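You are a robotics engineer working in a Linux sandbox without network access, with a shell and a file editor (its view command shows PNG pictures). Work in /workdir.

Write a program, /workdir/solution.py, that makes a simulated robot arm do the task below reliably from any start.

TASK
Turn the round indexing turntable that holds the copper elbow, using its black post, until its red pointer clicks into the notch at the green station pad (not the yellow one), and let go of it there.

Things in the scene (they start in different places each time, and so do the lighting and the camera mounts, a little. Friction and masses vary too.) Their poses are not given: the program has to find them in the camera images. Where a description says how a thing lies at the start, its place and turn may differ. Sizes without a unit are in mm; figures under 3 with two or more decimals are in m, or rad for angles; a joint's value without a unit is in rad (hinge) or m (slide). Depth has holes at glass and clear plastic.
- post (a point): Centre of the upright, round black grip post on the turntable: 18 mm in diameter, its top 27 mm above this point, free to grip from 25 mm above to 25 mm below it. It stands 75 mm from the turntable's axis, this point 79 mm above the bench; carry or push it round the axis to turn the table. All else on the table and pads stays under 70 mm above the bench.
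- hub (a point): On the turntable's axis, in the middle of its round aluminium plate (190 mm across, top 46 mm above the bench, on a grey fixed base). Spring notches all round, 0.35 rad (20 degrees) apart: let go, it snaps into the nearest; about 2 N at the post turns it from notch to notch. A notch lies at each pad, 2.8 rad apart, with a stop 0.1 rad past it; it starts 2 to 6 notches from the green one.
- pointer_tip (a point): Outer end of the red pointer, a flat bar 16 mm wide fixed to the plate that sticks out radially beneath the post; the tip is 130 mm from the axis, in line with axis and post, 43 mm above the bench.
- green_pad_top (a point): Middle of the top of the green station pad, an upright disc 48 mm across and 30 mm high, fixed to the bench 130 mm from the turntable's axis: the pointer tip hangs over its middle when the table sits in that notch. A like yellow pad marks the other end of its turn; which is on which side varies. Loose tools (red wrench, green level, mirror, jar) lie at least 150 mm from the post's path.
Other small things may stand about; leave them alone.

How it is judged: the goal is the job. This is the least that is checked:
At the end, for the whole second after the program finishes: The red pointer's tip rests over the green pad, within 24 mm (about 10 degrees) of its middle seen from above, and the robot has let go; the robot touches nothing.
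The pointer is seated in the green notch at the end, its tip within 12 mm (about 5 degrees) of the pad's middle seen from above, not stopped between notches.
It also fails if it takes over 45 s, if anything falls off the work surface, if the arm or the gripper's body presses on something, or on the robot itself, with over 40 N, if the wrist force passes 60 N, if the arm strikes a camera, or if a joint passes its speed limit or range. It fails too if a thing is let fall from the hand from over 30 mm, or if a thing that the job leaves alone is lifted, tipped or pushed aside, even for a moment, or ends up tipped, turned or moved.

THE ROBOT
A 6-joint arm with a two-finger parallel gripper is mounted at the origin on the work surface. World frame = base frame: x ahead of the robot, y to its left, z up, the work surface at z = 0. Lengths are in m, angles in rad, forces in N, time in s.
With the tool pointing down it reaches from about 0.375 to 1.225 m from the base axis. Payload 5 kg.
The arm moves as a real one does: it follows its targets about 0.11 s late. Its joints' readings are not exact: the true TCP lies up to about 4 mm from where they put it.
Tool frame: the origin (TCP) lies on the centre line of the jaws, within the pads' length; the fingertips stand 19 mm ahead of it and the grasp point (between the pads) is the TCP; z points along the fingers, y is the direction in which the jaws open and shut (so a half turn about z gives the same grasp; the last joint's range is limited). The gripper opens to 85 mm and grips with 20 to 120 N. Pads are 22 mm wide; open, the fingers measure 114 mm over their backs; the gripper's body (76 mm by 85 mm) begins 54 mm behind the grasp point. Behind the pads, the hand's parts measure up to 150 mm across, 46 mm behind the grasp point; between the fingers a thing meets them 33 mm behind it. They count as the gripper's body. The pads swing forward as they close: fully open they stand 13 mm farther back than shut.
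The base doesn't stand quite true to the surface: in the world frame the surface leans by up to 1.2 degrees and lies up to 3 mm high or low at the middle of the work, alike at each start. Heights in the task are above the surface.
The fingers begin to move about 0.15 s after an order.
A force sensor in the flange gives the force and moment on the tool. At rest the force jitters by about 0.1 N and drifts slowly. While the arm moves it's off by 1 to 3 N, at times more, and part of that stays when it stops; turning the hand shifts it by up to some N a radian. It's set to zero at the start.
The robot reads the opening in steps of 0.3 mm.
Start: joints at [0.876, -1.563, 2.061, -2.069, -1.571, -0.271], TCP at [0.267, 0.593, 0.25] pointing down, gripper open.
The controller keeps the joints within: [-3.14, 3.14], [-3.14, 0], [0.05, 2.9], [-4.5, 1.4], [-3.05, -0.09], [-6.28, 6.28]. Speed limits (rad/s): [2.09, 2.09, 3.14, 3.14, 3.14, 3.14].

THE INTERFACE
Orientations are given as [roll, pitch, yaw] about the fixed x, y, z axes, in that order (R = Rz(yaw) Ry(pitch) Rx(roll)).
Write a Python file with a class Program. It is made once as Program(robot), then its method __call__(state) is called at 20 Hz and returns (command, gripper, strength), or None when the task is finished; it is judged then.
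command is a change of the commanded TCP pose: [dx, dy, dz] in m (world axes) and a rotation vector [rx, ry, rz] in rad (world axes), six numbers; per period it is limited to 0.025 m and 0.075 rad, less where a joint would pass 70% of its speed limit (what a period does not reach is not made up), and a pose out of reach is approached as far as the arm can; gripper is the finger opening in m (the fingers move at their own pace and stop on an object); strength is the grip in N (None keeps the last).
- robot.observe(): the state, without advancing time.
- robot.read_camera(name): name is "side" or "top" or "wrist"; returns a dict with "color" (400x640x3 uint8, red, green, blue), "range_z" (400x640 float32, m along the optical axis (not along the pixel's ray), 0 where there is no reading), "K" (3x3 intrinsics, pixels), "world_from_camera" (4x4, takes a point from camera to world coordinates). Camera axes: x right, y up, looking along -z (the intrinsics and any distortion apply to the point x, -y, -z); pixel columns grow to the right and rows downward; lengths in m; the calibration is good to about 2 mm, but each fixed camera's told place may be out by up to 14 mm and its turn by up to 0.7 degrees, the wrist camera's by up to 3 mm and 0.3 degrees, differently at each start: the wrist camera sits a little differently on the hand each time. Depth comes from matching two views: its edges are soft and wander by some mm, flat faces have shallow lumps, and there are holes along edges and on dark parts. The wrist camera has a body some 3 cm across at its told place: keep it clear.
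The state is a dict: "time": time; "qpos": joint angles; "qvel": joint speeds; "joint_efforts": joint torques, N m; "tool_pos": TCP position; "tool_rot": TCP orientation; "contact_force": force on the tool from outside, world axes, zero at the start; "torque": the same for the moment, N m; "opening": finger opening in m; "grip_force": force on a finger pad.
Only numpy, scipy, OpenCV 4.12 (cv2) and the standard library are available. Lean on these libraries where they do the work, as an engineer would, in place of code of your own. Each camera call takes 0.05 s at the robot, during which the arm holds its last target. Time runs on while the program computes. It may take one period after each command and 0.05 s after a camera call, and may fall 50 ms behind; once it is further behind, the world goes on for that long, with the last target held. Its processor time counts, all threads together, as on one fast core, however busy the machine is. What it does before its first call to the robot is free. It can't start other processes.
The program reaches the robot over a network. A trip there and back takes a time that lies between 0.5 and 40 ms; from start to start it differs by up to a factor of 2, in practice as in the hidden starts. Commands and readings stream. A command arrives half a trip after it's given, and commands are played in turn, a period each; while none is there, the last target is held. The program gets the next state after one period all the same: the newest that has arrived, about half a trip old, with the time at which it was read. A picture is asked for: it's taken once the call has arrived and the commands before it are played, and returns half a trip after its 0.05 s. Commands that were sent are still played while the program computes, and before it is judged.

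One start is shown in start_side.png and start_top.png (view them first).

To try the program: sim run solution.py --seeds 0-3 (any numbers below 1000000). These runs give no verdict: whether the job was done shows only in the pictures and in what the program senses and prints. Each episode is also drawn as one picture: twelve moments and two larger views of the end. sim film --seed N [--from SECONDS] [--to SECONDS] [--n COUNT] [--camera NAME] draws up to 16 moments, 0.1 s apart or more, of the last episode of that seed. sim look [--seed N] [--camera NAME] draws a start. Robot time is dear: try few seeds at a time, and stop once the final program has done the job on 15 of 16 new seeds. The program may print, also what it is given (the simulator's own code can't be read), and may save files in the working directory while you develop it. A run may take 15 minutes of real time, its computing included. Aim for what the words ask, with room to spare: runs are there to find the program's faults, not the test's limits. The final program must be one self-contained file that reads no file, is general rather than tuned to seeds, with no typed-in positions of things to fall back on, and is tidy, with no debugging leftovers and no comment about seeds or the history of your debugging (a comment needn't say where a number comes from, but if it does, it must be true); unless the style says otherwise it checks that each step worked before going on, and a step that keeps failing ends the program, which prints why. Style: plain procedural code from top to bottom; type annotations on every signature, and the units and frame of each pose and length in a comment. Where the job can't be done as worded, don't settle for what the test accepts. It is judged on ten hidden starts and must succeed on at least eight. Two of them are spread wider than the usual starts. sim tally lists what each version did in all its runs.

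View /workdir/start_side.png

View /workdir/start_top.png

```bash
cd /workdir; ls -la; sim --help; sim run --help; sim look --help; sim film --help; python3 -c "import matplotlib, sys; print(sys.version)"
```

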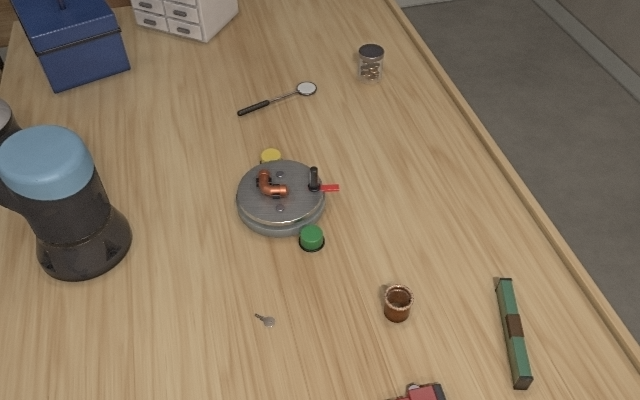

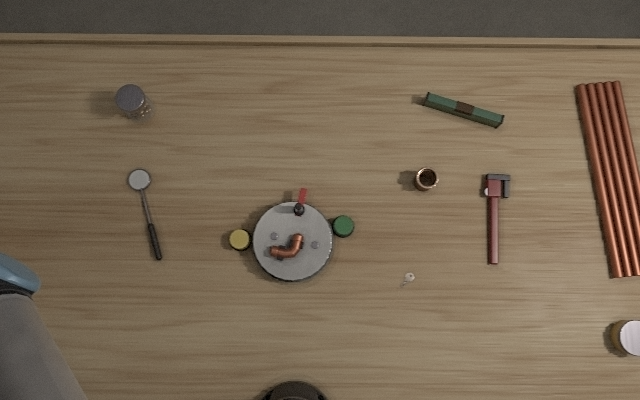

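```text
total 632
drwxr-xr-x  3 agent agent   4096 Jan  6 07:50 .
drwxr-xr-x 23 root  root    4096 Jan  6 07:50 ..
drwxr-xr-x  2 agent agent   4096 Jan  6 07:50 pics
-rw-r--r--  1 agent agent 314698 Jan  1  1970 start_side.png
-rw-r--r--  1 agent agent 318542 Jan  1  1970 start_top.png
usage: sim [-h] {run,look,film,tally} ...

positional arguments:
  {run,look,film,tally}

options:
  -h, --help            show this help message and exit
usage: sim run [-h] [--seeds SEEDS] [--film] program

positional arguments:
  program

options:
  -h, --help     show this help message and exit
  --seeds SEEDS
  --film
usage: sim look [-h] [--seed SEED] [--camera CAMERA]

options:
  -h, --help       show this help message and exit
  --seed SEED
  --camera CAMERA
usage: sim film [-h] [--seed SEED] [--from START] [--to STOP] [--n N]
                [--camera CAMERA]

options:
  -h, --help       show this help message and exit
  --seed SEED
  --from START
  --to STOP
  --n N
  --camera CAMERA
Traceback (most recent call last):
  File "<string>", line 1, in <module>
    import matplotlib, sys; print(sys.version)
    ^^^^^^^^^^^^^^^^^^^^^^
ModuleNotFoundError: No module named 'matplotlib'
```

```bash
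cd /workdir; mkdir -p data; cat > cap.py <<'E'
import numpy as np, pickle, os, time
class Program:
    def __init__(self, robot):
        self.r=robot
    def __call__(self, s):
        d={n:self.r.read_camera(n) for n in ("top","side","wrist")}
        d['state']=s
        print(s)
        for n in ("top","side","wrist"): print(n,d[n]['K'],d[n]['world_from_camera'], d[n].keys())
        k=len(os.listdir('/workdir/data'))
        pickle.dump(d,open('/workdir/data/c%d_%d.pkl'%(k,int(time.time()*1000)%100000),'wb'))
        return None
E
sim run cap.py --seeds 0-5; ls data pics
```

```text
seed 0: ran (1.49 s)
  peaks (forces smoothed over 0.04 s; joint_speed as a share of its limit): {'wrist_N': 0.02, 'joint_speed': 0.0}
  printed:
    {'time': 0.0, 'qpos': array([ 0.87599448, -1.56330288,  2.06121048, -2.06879794, -1.57080052,
           -0.27101439]), 'qvel': array([ 4.47270335e-04, -3.05254831e-04, -5.78439395e-04,  3.19199112e-05,
           -8.17696010e-04, -2.51227164e-04]), 'joint_efforts': array([ 4.88783797e-01, -4.19167714e+01, -4.15241271e+01, -4.13954516e+00,
            2.10418950e-02,  2.18273726e-03]), 'tool_pos': array([0.26730929, 0.59250387, 0.25034118]), 'tool_rot': array([ 3.14156345e+00, -8.94488661e-05,  1.14700888e+00]), 'contact_force': array([0., 0., 0.]), 'torque': array([-3.11766288e-05, -4.38665128e-04,  2.65353098e-04]), 'grip_force': 0.0, 'opening': 0.085408}
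    top [[496.11149892   0.         316.07660042]
     [  0.         496.11149892 201.52810255]
     [  0.           0.           1.        ]] [[-0.01304824  0.98337512 -0.18111628  0.2972569 ]
     [-0.99983536 -0.01054721  0.01476526 -0.05018276]
     [ 0.01260952  0.18127913  0.98335084  1.21760522]
     [ 0.          0.          0.          1.        ]] dict_keys(['color', 'range_z', 'K', 'world_from_camera'])
    side [[556.7596234    0.         317.25621732]
     [  0.         556.7596234  188.59178223]
     [  0.           0.           1.        ]] [[ 0.96377403  0.18823482 -0.18896368  0.28252373]
     [-0.26651287  0.7075679  -0.65446051 -0.80813469]
     [ 0.01051238  0.68111329  0.73210257  0.92042409]
     [ 0.          0.          0.          1.        ]] dict_keys(['color', 'range_z', 'K', 'world_from_camera'])
    wrist [[275.57570437   0.         317.68018459]
     [  0.         275.57570437 199.02848708]
     [  0.           0.           1.        ]] [[ 9.11506887e-01  3.96215471e-01  1.10310904e-01  2.79362179e-01]
     [-4.11284617e-01  8.78369128e-01  2.43541863e-01  6.61905341e-01]
     [-3.98638181e-04 -2.67359263e-01  9.63596838e-01  3.74675165e-01]
     [ 0.00000000e+00  0.00000000e+00  0.00000000e+00  1.00000000e+00]] dict_keys(['color', 'range_z', 'K', 'world_from_camera'])
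seed 1: ran (1.47 s)
  peaks (forces smoothed over 0.04 s; joint_speed as a share of its limit): {'wrist_N': 0.02, 'joint_speed': 0.0}
  printed:
    {'time': 0.0, 'qpos': array([ 0.87600119, -1.56329673,  2.06120113, -2.06880461, -1.57079863,
           -0.27099665]), 'qvel': array([-7.14360525e-05,  6.03969968e-05, -4.67808264e-04,  3.12883372e-04,
            6.25701956e-04,  4.03261178e-04]), 'joint_efforts': array([ 4.89958513e-01, -4.19238749e+01, -4.15214460e+01, -4.13874068e+00,
            2.70279859e-02,  5.06046998e-03]), 'tool_pos': array([0.2673096 , 0.59251161, 0.25034395]), 'tool_rot': array([ 3.14156263e+00, -9.94778861e-05,  1.14699784e+00]), 'contact_force': array([0., 0., 0.]), 'torque': array([0.00508438, 0.00338939, 0.00191585]), 'grip_force': 0.0, 'opening': 0.085408}
    top [[496.11149892   0.         316.07660042]
     [  0.         496.11149892 201.52810255]
     [  0.           0.           1.        ]] [[-0.01954743  0.98156162 -0.19014387  0.26973064]
     [-0.99980741 -0.01885862  0.00543149 -0.03642201]
     [ 0.00174549  0.19021342  0.98174121  1.23191544]
     [ 0.          0.          0.          1.        ]] dict_keys(['color', 'range_z', 'K', 'world_from_camera'])
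    side [[556.7596234    0.         317.25621732]
     [  0.         556.7596234  188.59178223]
     [  0.           0.           1.        ]] [[ 0.95569819  0.22467748 -0.19016047  0.28218072]
     [-0.29418042  0.70725054 -0.64284878 -0.79445988]
     [-0.00994255  0.6703109   0.74201377  0.93564382]
     [ 0.          0.          0.          1.        ]] dict_keys(['color', 'range_z', 'K', 'world_from_camera'])
    wrist [[275.57570437   0.         317.68018459]
     [  0.         275.57570437 199.02848708]
     [  0.           0.           1.        ]] [[ 9.11506971e-01  3.96215299e-01  1.10310828e-01  2.79364066e-01]
     [-4.11284431e-01  8.78369282e-01  2.43541623e-01  6.61904311e-01]
     [-3.98725815e-04 -2.67359013e-01  9.63596907e-01  3.74674907e-01]
     [ 0.00000000e+00  0.00000000e+00  0.00000000e+00  1.00000000e+00]] dict_keys(['color', 'range_z', 'K', 'world_from_camera'])
seed 2: ran (1.48 s)
  peaks (forces smoothed over 0.04 s; joint_speed as a share of its limit): {'wrist_N': 0.02, 'joint_speed': 0.0}
  printed:
    {'time': 0.0, 'qpos': array([ 0.87601021, -1.5632965 ,  2.06120544, -2.06879856, -1.57080592,
           -0.27099127]), 'qvel': array([-0.00016498, -0.00040792,  0.00064972,  0.00061474,  0.00026225,
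           -0.00080277]), 'joint_efforts': array([ 4.88803258e-01, -4.19286499e+01, -4.15243388e+01, -4.13965315e+00,
            2.15334334e-02, -3.88621803e-03]), 'tool_pos': array([0.26730323, 0.59250971, 0.2503404 ]), 'tool_rot': array([ 3.14155843e+00, -8.73186059e-05,  1.14700149e+00]), 'contact_force': array([0., 0., 0.]), 'torque': array([-7.80509750e-05,  7.38649081e-04,  5.57010436e-04]), 'grip_force': 0.0, 'opening': 0.085408}
    top [[496.11149892   0.         316.07660042]
     [  0.         496.11149892 201.52810255]
     [  0.           0.           1.        ]] [[ 0.01281801  0.98192351 -0.18884363  0.2880494 ]
     [-0.99922373  0.01961438  0.03416459 -0.02312722]
     [ 0.03725107  0.18825911  0.98141269  1.24616921]
     [ 0.          0.          0.          1.        ]] dict_keys(['color', 'range_z', 'K', 'world_from_camera'])
    side [[556.7596234    0.         317.25621732]
     [  0.         556.7596234  188.59178223]
     [  0.           0.           1.        ]] [[ 0.95717565  0.20112754 -0.20823661  0.28046661]
     [-0.28843498  0.72437217 -0.62617109 -0.78533211]
     [ 0.02490056  0.65941844  0.75136362  0.95869706]
     [ 0.          0.          0.          1.        ]] dict_keys(['color', 'range_z', 'K', 'world_from_camera'])
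    wrist [[275.57570437   0.         317.68018459]
     [  0.         275.57570437 199.02848708]
     [  0.           0.           1.        ]] [[ 9.11506874e-01  3.96215504e-01  1.10310892e-01  2.79365983e-01]
     [-4.11284645e-01  8.78369163e-01  2.43541689e-01  6.61905200e-01]
     [-3.98693154e-04 -2.67359100e-01  9.63596883e-01  3.74673862e-01]
     [ 0.00000000e+00  0.00000000e+00  0.00000000e+00  1.00000000e+00]] dict_keys(['color', 'range_z', 'K', 'world_from_camera'])
seed 3: ran (1.47 s)
  peaks (forces smoothed over 0.04 s; joint_speed as a share of its limit): {'wrist_N': 0.02, 'joint_speed': 0.0}
  printed:
    {'time': 0.0, 'qpos': array([ 0.87600371, -1.56329771,  2.06119875, -2.06879932, -1.5707896 ,
           -0.27100019]), 'qvel': array([-0.0002885 ,  0.00030295,  0.00025481,  0.00076405, -0.00034044,
           -0.00062663]), 'joint_efforts': array([ 4.84269332e-01, -4.19366725e+01, -4.15255592e+01, -4.13357571e+00,
            2.40897009e-02, -7.60945287e-04]), 'tool_pos': array([0.2673061 , 0.59251369, 0.25034541]), 'tool_rot': array([ 3.14157184e+00, -1.00038512e-04,  1.14700390e+00]), 'contact_force': array([0., 0., 0.]), 'torque': array([-0.00400265,  0.00062692,  0.00305132]), 'grip_force': 0.0, 'opening': 0.085408}
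    top [[496.11149892   0.         316.07660042]
     [  0.         496.11149892 201.52810255]
     [  0.           0.           1.        ]] [[ 0.02345113  0.98756647 -0.15544295  0.30015371]
     [-0.99968023  0.02463617  0.00570132 -0.03943474]
     [ 0.00945995  0.15525954  0.98782842  1.24568614]
     [ 0.          0.          0.          1.        ]] dict_keys(['color', 'range_z', 'K', 'world_from_camera'])
    side [[556.7596234    0.         317.25621732]
     [  0.         556.7596234  188.59178223]
     [  0.           0.           1.        ]] [[ 0.95806575  0.19701934 -0.20807064  0.26185509]
     [-0.28554925  0.71701746 -0.63588332 -0.7765627 ]
     [ 0.02390897  0.66863244  0.7432086   0.92434777]
     [ 0.          0.          0.          1.        ]] dict_keys(['color', 'range_z', 'K', 'world_from_camera'])
    wrist [[275.57570437   0.         317.68018459]
     [  0.         275.57570437 199.02848708]
     [  0.           0.           1.        ]] [[ 9.11506874e-01  3.96215504e-01  1.10310892e-01  2.79363039e-01]
     [-4.11284645e-01  8.78369163e-01  2.43541689e-01  6.61904927e-01]
     [-3.98693154e-04 -2.67359100e-01  9.63596883e-01  3.74675145e-01]
     [ 0.00000000e+00  0.00000000e+00  0.00000000e+00  1.00000000e+00]] dict_keys(['color', 'range_z', 'K', 'world_from_camera'])
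seed 4: ran (1.48 s)
  peaks (forces smoothed over 0.04 s; joint_speed as a share of its limit): {'wrist_N': 0.02, 'joint_speed': 0.0}
  printed:
    {'time': 0.0, 'qpos': array([ 0.87600277, -1.56329645,  2.06120355, -2.06879395, -1.57079723,
           -0.27100065]), 'qvel': array([-9.79922132e-06,  1.05792054e-04, -4.06311767e-05,  9.28421971e-06,
           -5.38460403e-04, -7.28008468e-05]), 'joint_efforts': array([ 4.87858537e-01, -4.19328530e+01, -4.15255834e+01, -4.13750494e+00,
            1.66888603e-02, -2.94845761e-03]), 'tool_pos': array([0.2673057 , 0.59250906, 0.25034099]), 'tool_rot': array([ 3.14156755e+00, -8.69729191e-05,  1.14700341e+00]), 'contact_force': array([0., 0., 0.]), 'torque': array([ 0.00071004, -0.00132801,  0.00621443]), 'grip_force': 0.0, 'opening': 0.085408}
    top [[496.11149892   0.         316.07660042]
     [  0.         496.11149892 201.52810255]
     [  0.           0.           1.        ]] [[ 0.00659802  0.98155038 -0.19108983  0.27242739]
     [-0.99997346  0.00588604 -0.00429329 -0.05068656]
     [-0.00308932  0.19111308  0.98156316  1.2319967 ]
     [ 0.          0.          0.          1.        ]] dict_keys(['color', 'range_z', 'K', 'world_from_camera'])
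    side [[556.7596234    0.         317.25621732]
     [  0.         556.7596234  188.59178223]
     [  0.           0.           1.        ]] [[ 0.97603704  0.15701696 -0.15065646  0.29731393]
     [-0.21750757  0.72462273 -0.65392075 -0.82418334]
     [ 0.00649245  0.6710198   0.741411    0.95088775]
     [ 0.          0.          0.          1.        ]] dict_keys(['color', 'range_z', 'K', 'world_from_camera'])
    wrist [[275.57570437   0.         317.68018459]
     [  0.         275.57570437 199.02848708]
     [  0.           0.           1.        ]] [[ 9.11506874e-01  3.96215504e-01  1.10310892e-01  2.79364526e-01]
     [-4.11284645e-01  8.78369163e-01  2.43541689e-01  6.61903717e-01]
     [-3.98693154e-04 -2.67359100e-01  9.63596883e-01  3.74674974e-01]
     [ 0.00000000e+00  0.00000000e+00  0.00000000e+00  1.00000000e+00]] dict_keys(['color', 'range_z', 'K', 'world_from_camera'])
seed 5: ran (1.47 s)
  peaks (forces smoothed over 0.04 s; joint_speed as a share of its limit): {'wrist_N': 0.02, 'joint_speed': 0.0}
  printed:
    {'time': 0.0, 'qpos': array([ 0.87600422, -1.56330356,  2.06120181, -2.06880955, -1.57079596,
           -0.27100907]), 'qvel': array([ 2.76002573e-04,  7.19801048e-04, -1.92967879e-04, -3.25381570e-04,
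            3.89228804e-05, -2.63020835e-04]), 'joint_efforts': array([ 4.88394365e-01, -4.19427814e+01, -4.15310093e+01, -4.13500815e+00,
            1.52349407e-02,  2.53789064e-03]), 'tool_pos': array([0.26730757, 0.59251327, 0.2503484 ]), 'tool_rot': array([ 3.14156223e+00, -1.10880374e-04,  1.14701329e+00]), 'contact_force': array([0., 0., 0.]), 'torque': array([-0.00598071, -0.00210348, -0.00051024]), 'grip_force': 0.0, 'opening': 0.085408}
    top [[496.11149892   0.         316.07660042]
     [  0.         496.11149892 201.52810255]
     [  0.           0.           1.        ]] [[-0.02162397  0.98366344 -0.17871387  0.28392533]
     [-0.99937435 -0.01626321  0.03140723 -0.02730679]
     [ 0.02798768  0.1792812   0.98339968  1.22184765]
     [ 0.          0.          0.          1.        ]] dict_keys(['color', 'range_z', 'K', 'world_from_camera'])
    side [[556.7596234    0.         317.25621732]
     [  0.         556.7596234  188.59178223]
     [  0.           0.           1.        ]] [[ 0.95428732  0.22181065 -0.20033905  0.26071932]
     [-0.29883445  0.69504141 -0.65392309 -0.79844123]
     [-0.00580317  0.68389873  0.72955387  0.94538877]
     [ 0.          0.          0.          1.        ]] dict_keys(['color', 'range_z', 'K', 'world_from_camera'])
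    wrist [[275.57570437   0.         317.68018459]
     [  0.         275.57570437 199.02848708]
     [  0.           0.           1.        ]] [[ 9.11506874e-01  3.96215504e-01  1.10310892e-01  2.79364669e-01]
     [-4.11284645e-01  8.78369163e-01  2.43541689e-01  6.61905872e-01]
     [-3.98693154e-04 -2.67359100e-01  9.63596883e-01  3.74674155e-01]
     [ 0.00000000e+00  0.00000000e+00  0.00000000e+00  1.00000000e+00]] dict_keys(['color', 'range_z', 'K', 'world_from_camera'])
6 run
data:
c0_25505.pkl
c1_25570.pkl
c2_25609.pkl
c3_25657.pkl
c4_28617.pkl
c5_28770.pkl

pics:
```

```bash
cd /workdir; cat > v.py <<'E'
import pickle,glob,cv2,numpy as np
rows=[];rows2=[]
for f in sorted(glob.glob('data/c*.pkl')):
    d=pickle.load(open(f,'rb'))
    rows.append(d['top']['color']); rows2.append(d['side']['color'])
for n,r in (('top',rows),('side',rows2)):
    im=np.vstack([np.hstack(r[i:i+2]) for i in (0,2,4)])
    cv2.imwrite(n+'.png',im[...,::-1])
E
python3 v.py
```

View /workdir/top.png

View /workdir/side.png

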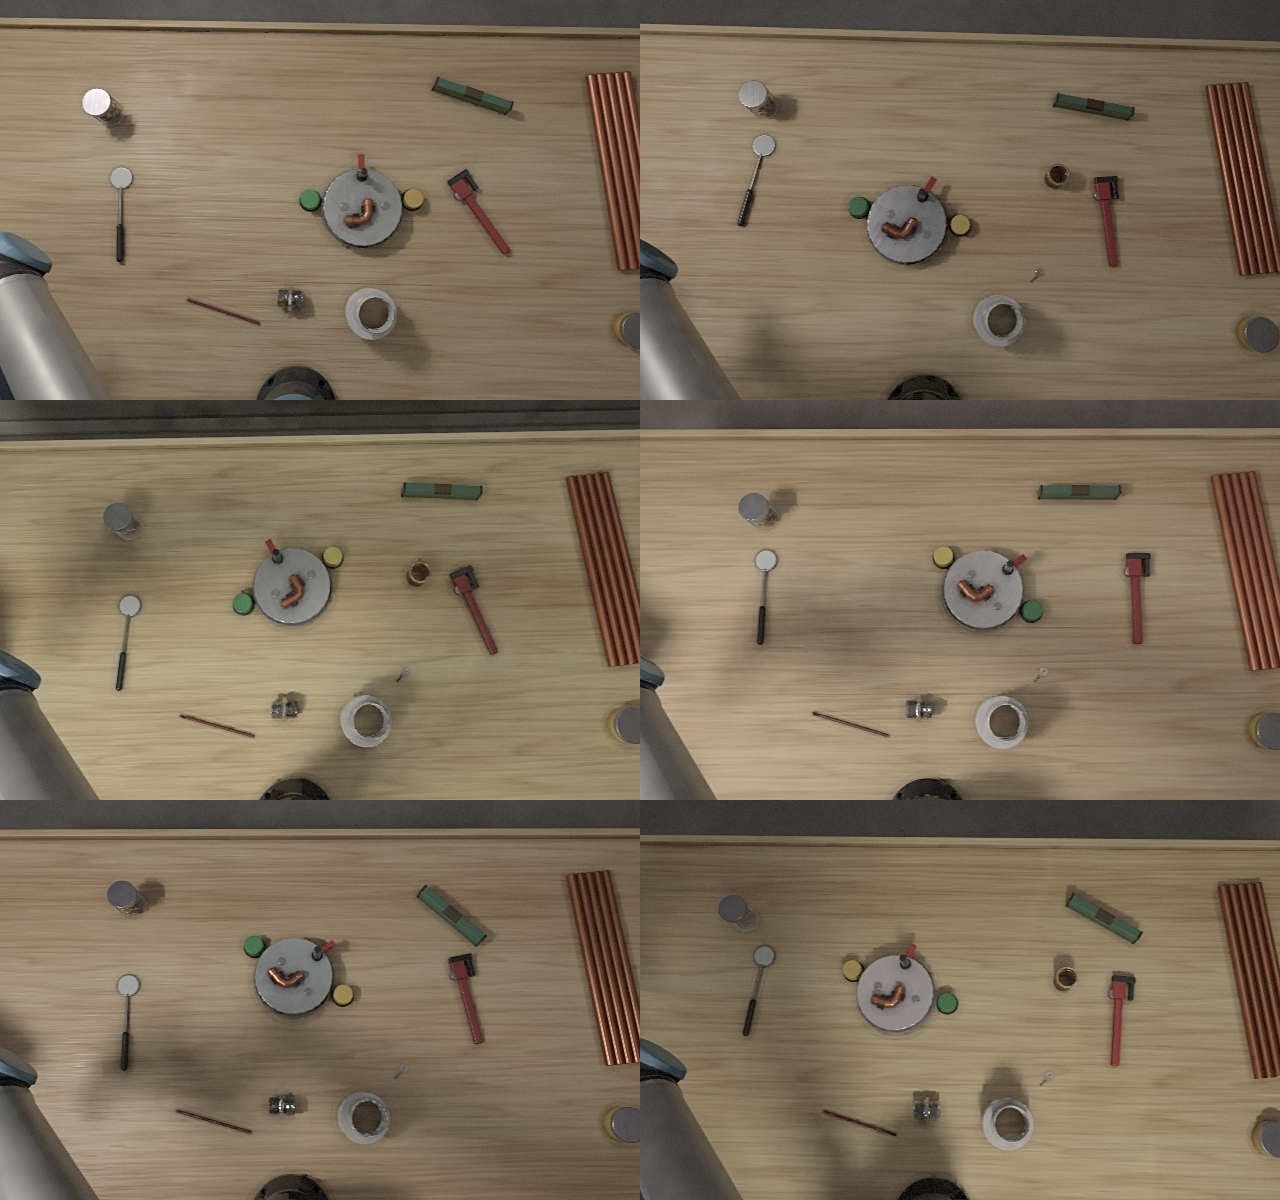

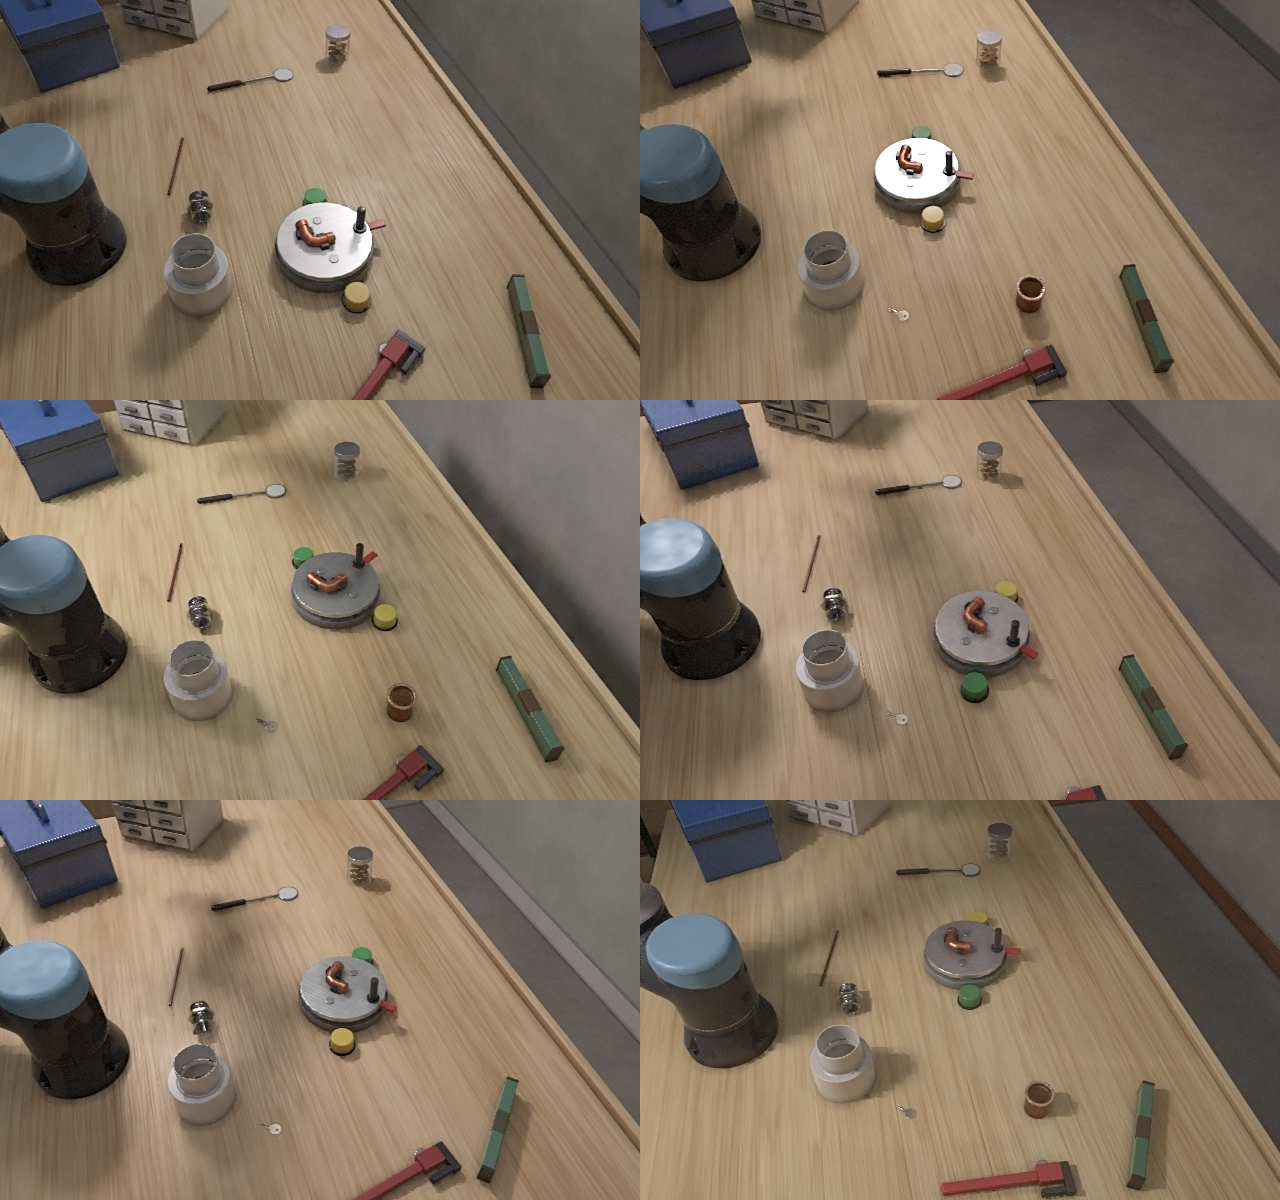

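```bash
cd /workdir; cat > v2.py <<'E'
import pickle,glob,cv2,numpy as np
def cloud(c):
    K=c['K'];z=c['range_z'];v,u=np.mgrid[:400,:640]
    p=np.stack([(u-K[0,2])/K[0,0]*z,-(v-K[1,2])/K[1,1]*z,-z],-1)
    T=c['world_from_camera'];return p@T[:3,:3].T+T[:3,3]
rows=[]
for f in sorted(glob.glob('data/c*.pkl')):
    d=pickle.load(open(f,'rb'));c=d['top'];P=cloud(c)
    im=cv2.applyColorMap(np.clip((P[...,2]+.02)/.14*255,0,255).astype(np.uint8),cv2.COLORMAP_TURBO);im[c['range_z']==0]=0
    rows.append(im)
    hsv=cv2.cvtColor(c['color'],cv2.COLOR_RGB2HSV)
cv2.imwrite('top.png',np.vstack([np.hstack(rows[i:i+2]) for i in (0,2,4)]))
E
python3 v2.py
```

View /workdir/top.png

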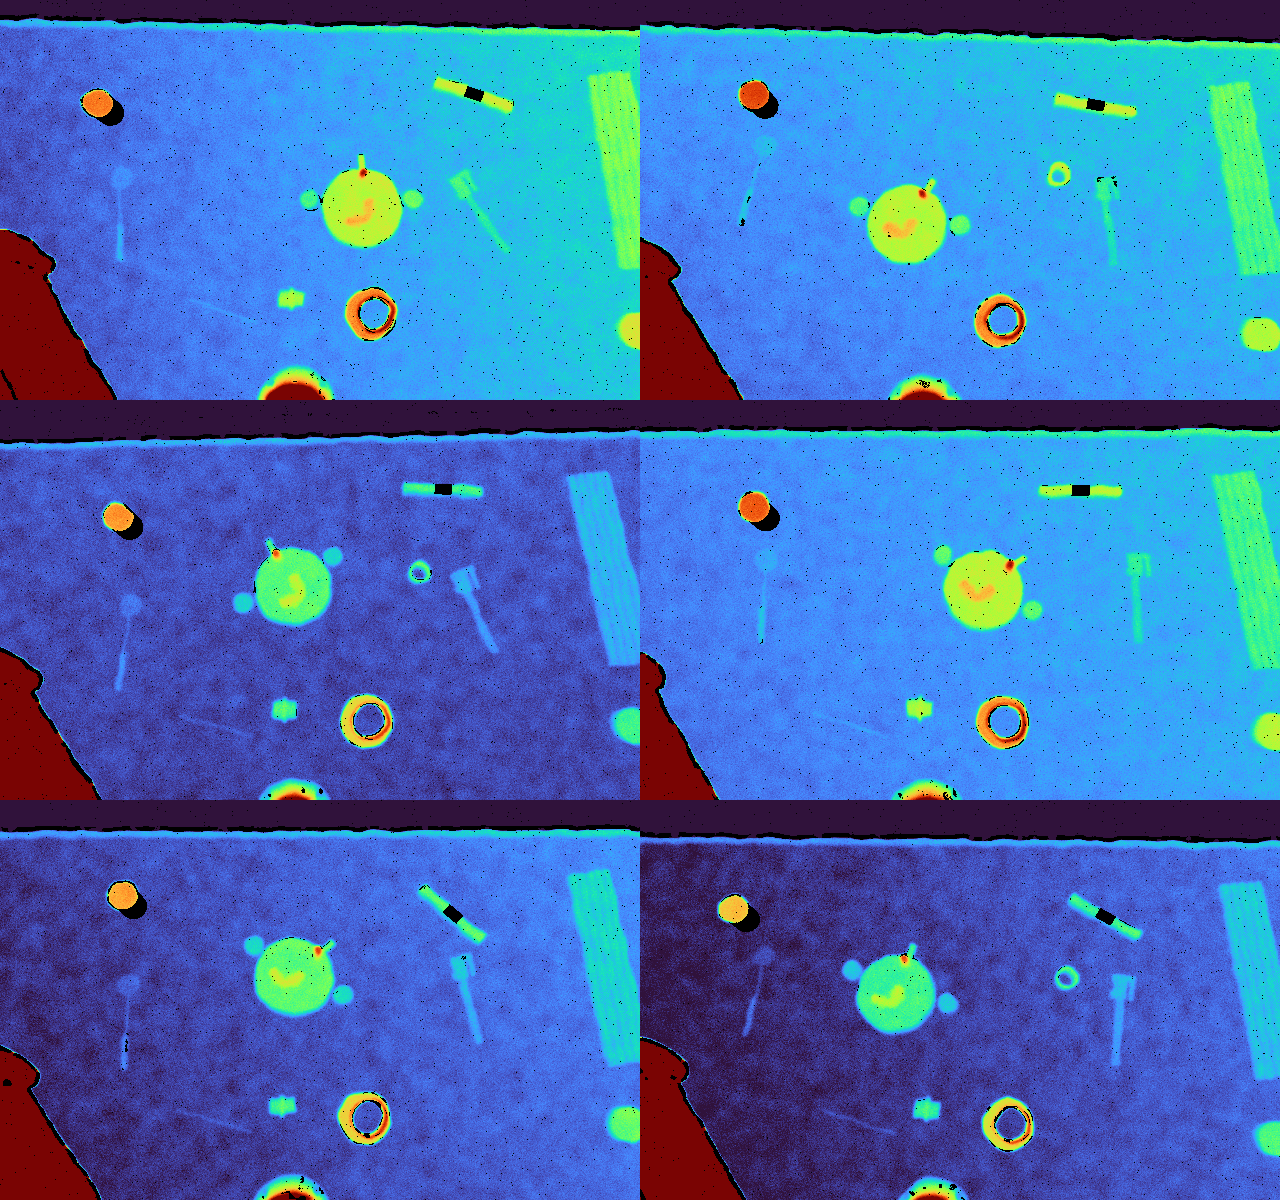

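```bash
cd /workdir; cat > cap2.py <<'E'
import numpy as np, pickle, os, time, cv2
from scipy.spatial.transform import Rotation as Rot
def cloud(c):
    K=c['K'];z=c['range_z'];v,u=np.mgrid[:400,:640]
    p=np.stack([(u-K[0,2])/K[0,0]*z,-(v-K[1,2])/K[1,1]*z,-z],-1)
    T=c['world_from_camera'];return p@T[:3,:3].T+T[:3,3]
class Program:
    def __init__(self, robot):
        self.r=robot; self.g=self.run()
    def __call__(self, s):
        self.s=s
        return next(self.g,None)
    def mv(self,p,yaw,n):
        dp=np.array(p)-self.s['tool_pos']; dr=(Rot.from_euler('xyz',[np.pi,0,yaw])*Rot.from_euler('xyz',self.s['tool_rot']).inv()).as_rotvec()
        for d in np.diff(.5-.5*np.cos(np.linspace(0,np.pi,n+1))): yield np.r_[dp,dr]*d,.085,None
        for i in range(10):
            yield np.zeros(6),.085,None
        print(self.s['tool_pos']-p,self.s['contact_force'])
    def run(self):
        c=self.r.read_camera('top');P=cloud(c)
        m=((P[...,2]>.025)&(P[...,2]<.1)&(c['range_z']>0)&(P[...,0]>.35)&(abs(P[...,1])<.35)).astype(np.float32)
        b=cv2.GaussianBlur(m,(0,0),20);v,u=np.unravel_index(b.argmax(),b.shape);h=np.median(P[v-2:v+3,u-2:u+3].reshape(-1,3),0)
        d={'top':c}
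        yield from self.mv([h[0]-.06,h[1],.2],0,60)
        d['a']=self.r.read_camera('wrist');d['sa']=self.s
        yield from self.mv([h[0]-.03,h[1],.16],0,20)
        d['b']=self.r.read_camera('wrist');d['sb']=self.s
        pickle.dump(d,open('/workdir/data/w%d.pkl'%int(time.time()*1000),'wb'))
E
sim run cap2.py --seeds 6-8; cat > v3.py <<'E'
import pickle,glob,cv2,numpy as np
from cap2 import cloud
rows=[];r2=[]
for f in sorted(glob.glob('data/w*.pkl')):
    d=pickle.load(open(f,'rb'))
    a=[];b=[]
    for k in 'ab':
        c=d[k];P=cloud(c)
        im=cv2.applyColorMap(np.clip((P[...,2]+.02)/.14*255,0,255).astype(np.uint8),cv2.COLORMAP_TURBO);im[c['range_z']==0]=0
        a.append(c['color'][...,::-1]);b.append(im)
    rows.append(np.hstack(a));r2.append(np.hstack(b))
cv2.imwrite('top.png',np.vstack(rows));cv2.imwrite('side.png',np.vstack(r2))
E
python3 v3.py
```

View /workdir/top.png

View /workdir/side.png

```text
seed 6: ran (6.47 s)
  peaks (forces smoothed over 0.04 s; joint_speed as a share of its limit): {'wrist_N': 0.57, 'joint_speed': 0.42}
  printed:
    [-8.26751160e-06  6.09890424e-06 -6.46808900e-06] [ 3.7621943  -5.12991941 -0.44203186]
    [ 8.33055592e-06 -1.58877010e-06  9.50761130e-06] [ 2.88863151 -5.40734125  0.41019417]
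seed 7: ran (6.5 s)
  peaks (forces smoothed over 0.04 s; joint_speed as a share of its limit): {'wrist_N': 0.53, 'joint_speed': 0.34}
  printed:
    [-5.25568421e-06  1.00463666e-07 -4.91262568e-06] [-0.44787434 -3.15428281 -0.49032247]
    [-5.02157511e-07 -8.98802354e-06  1.79137786e-06] [-0.56966329 -3.83113102  0.91970925]
seed 8: ran (6.48 s)
  peaks (forces smoothed over 0.04 s; joint_speed as a share of its limit): {'wrist_N': 0.51, 'joint_speed': 0.39}
  printed:
    [-2.53321638e-06 -1.01761439e-05 -1.21496619e-08] [-3.34749456  8.70386783  0.33662938]
    [-1.00352020e-06  5.32433130e-06 -1.11416692e-05] [-3.64122373  8.74453489  0.2237812 ]
seed 6 drawn, picture: /workdir/pics/film_9_6.png
seed 7 drawn, picture: /workdir/pics/film_9_7.png
seed 8 drawn, picture: /workdir/pics/film_9_8.png
3 run
```

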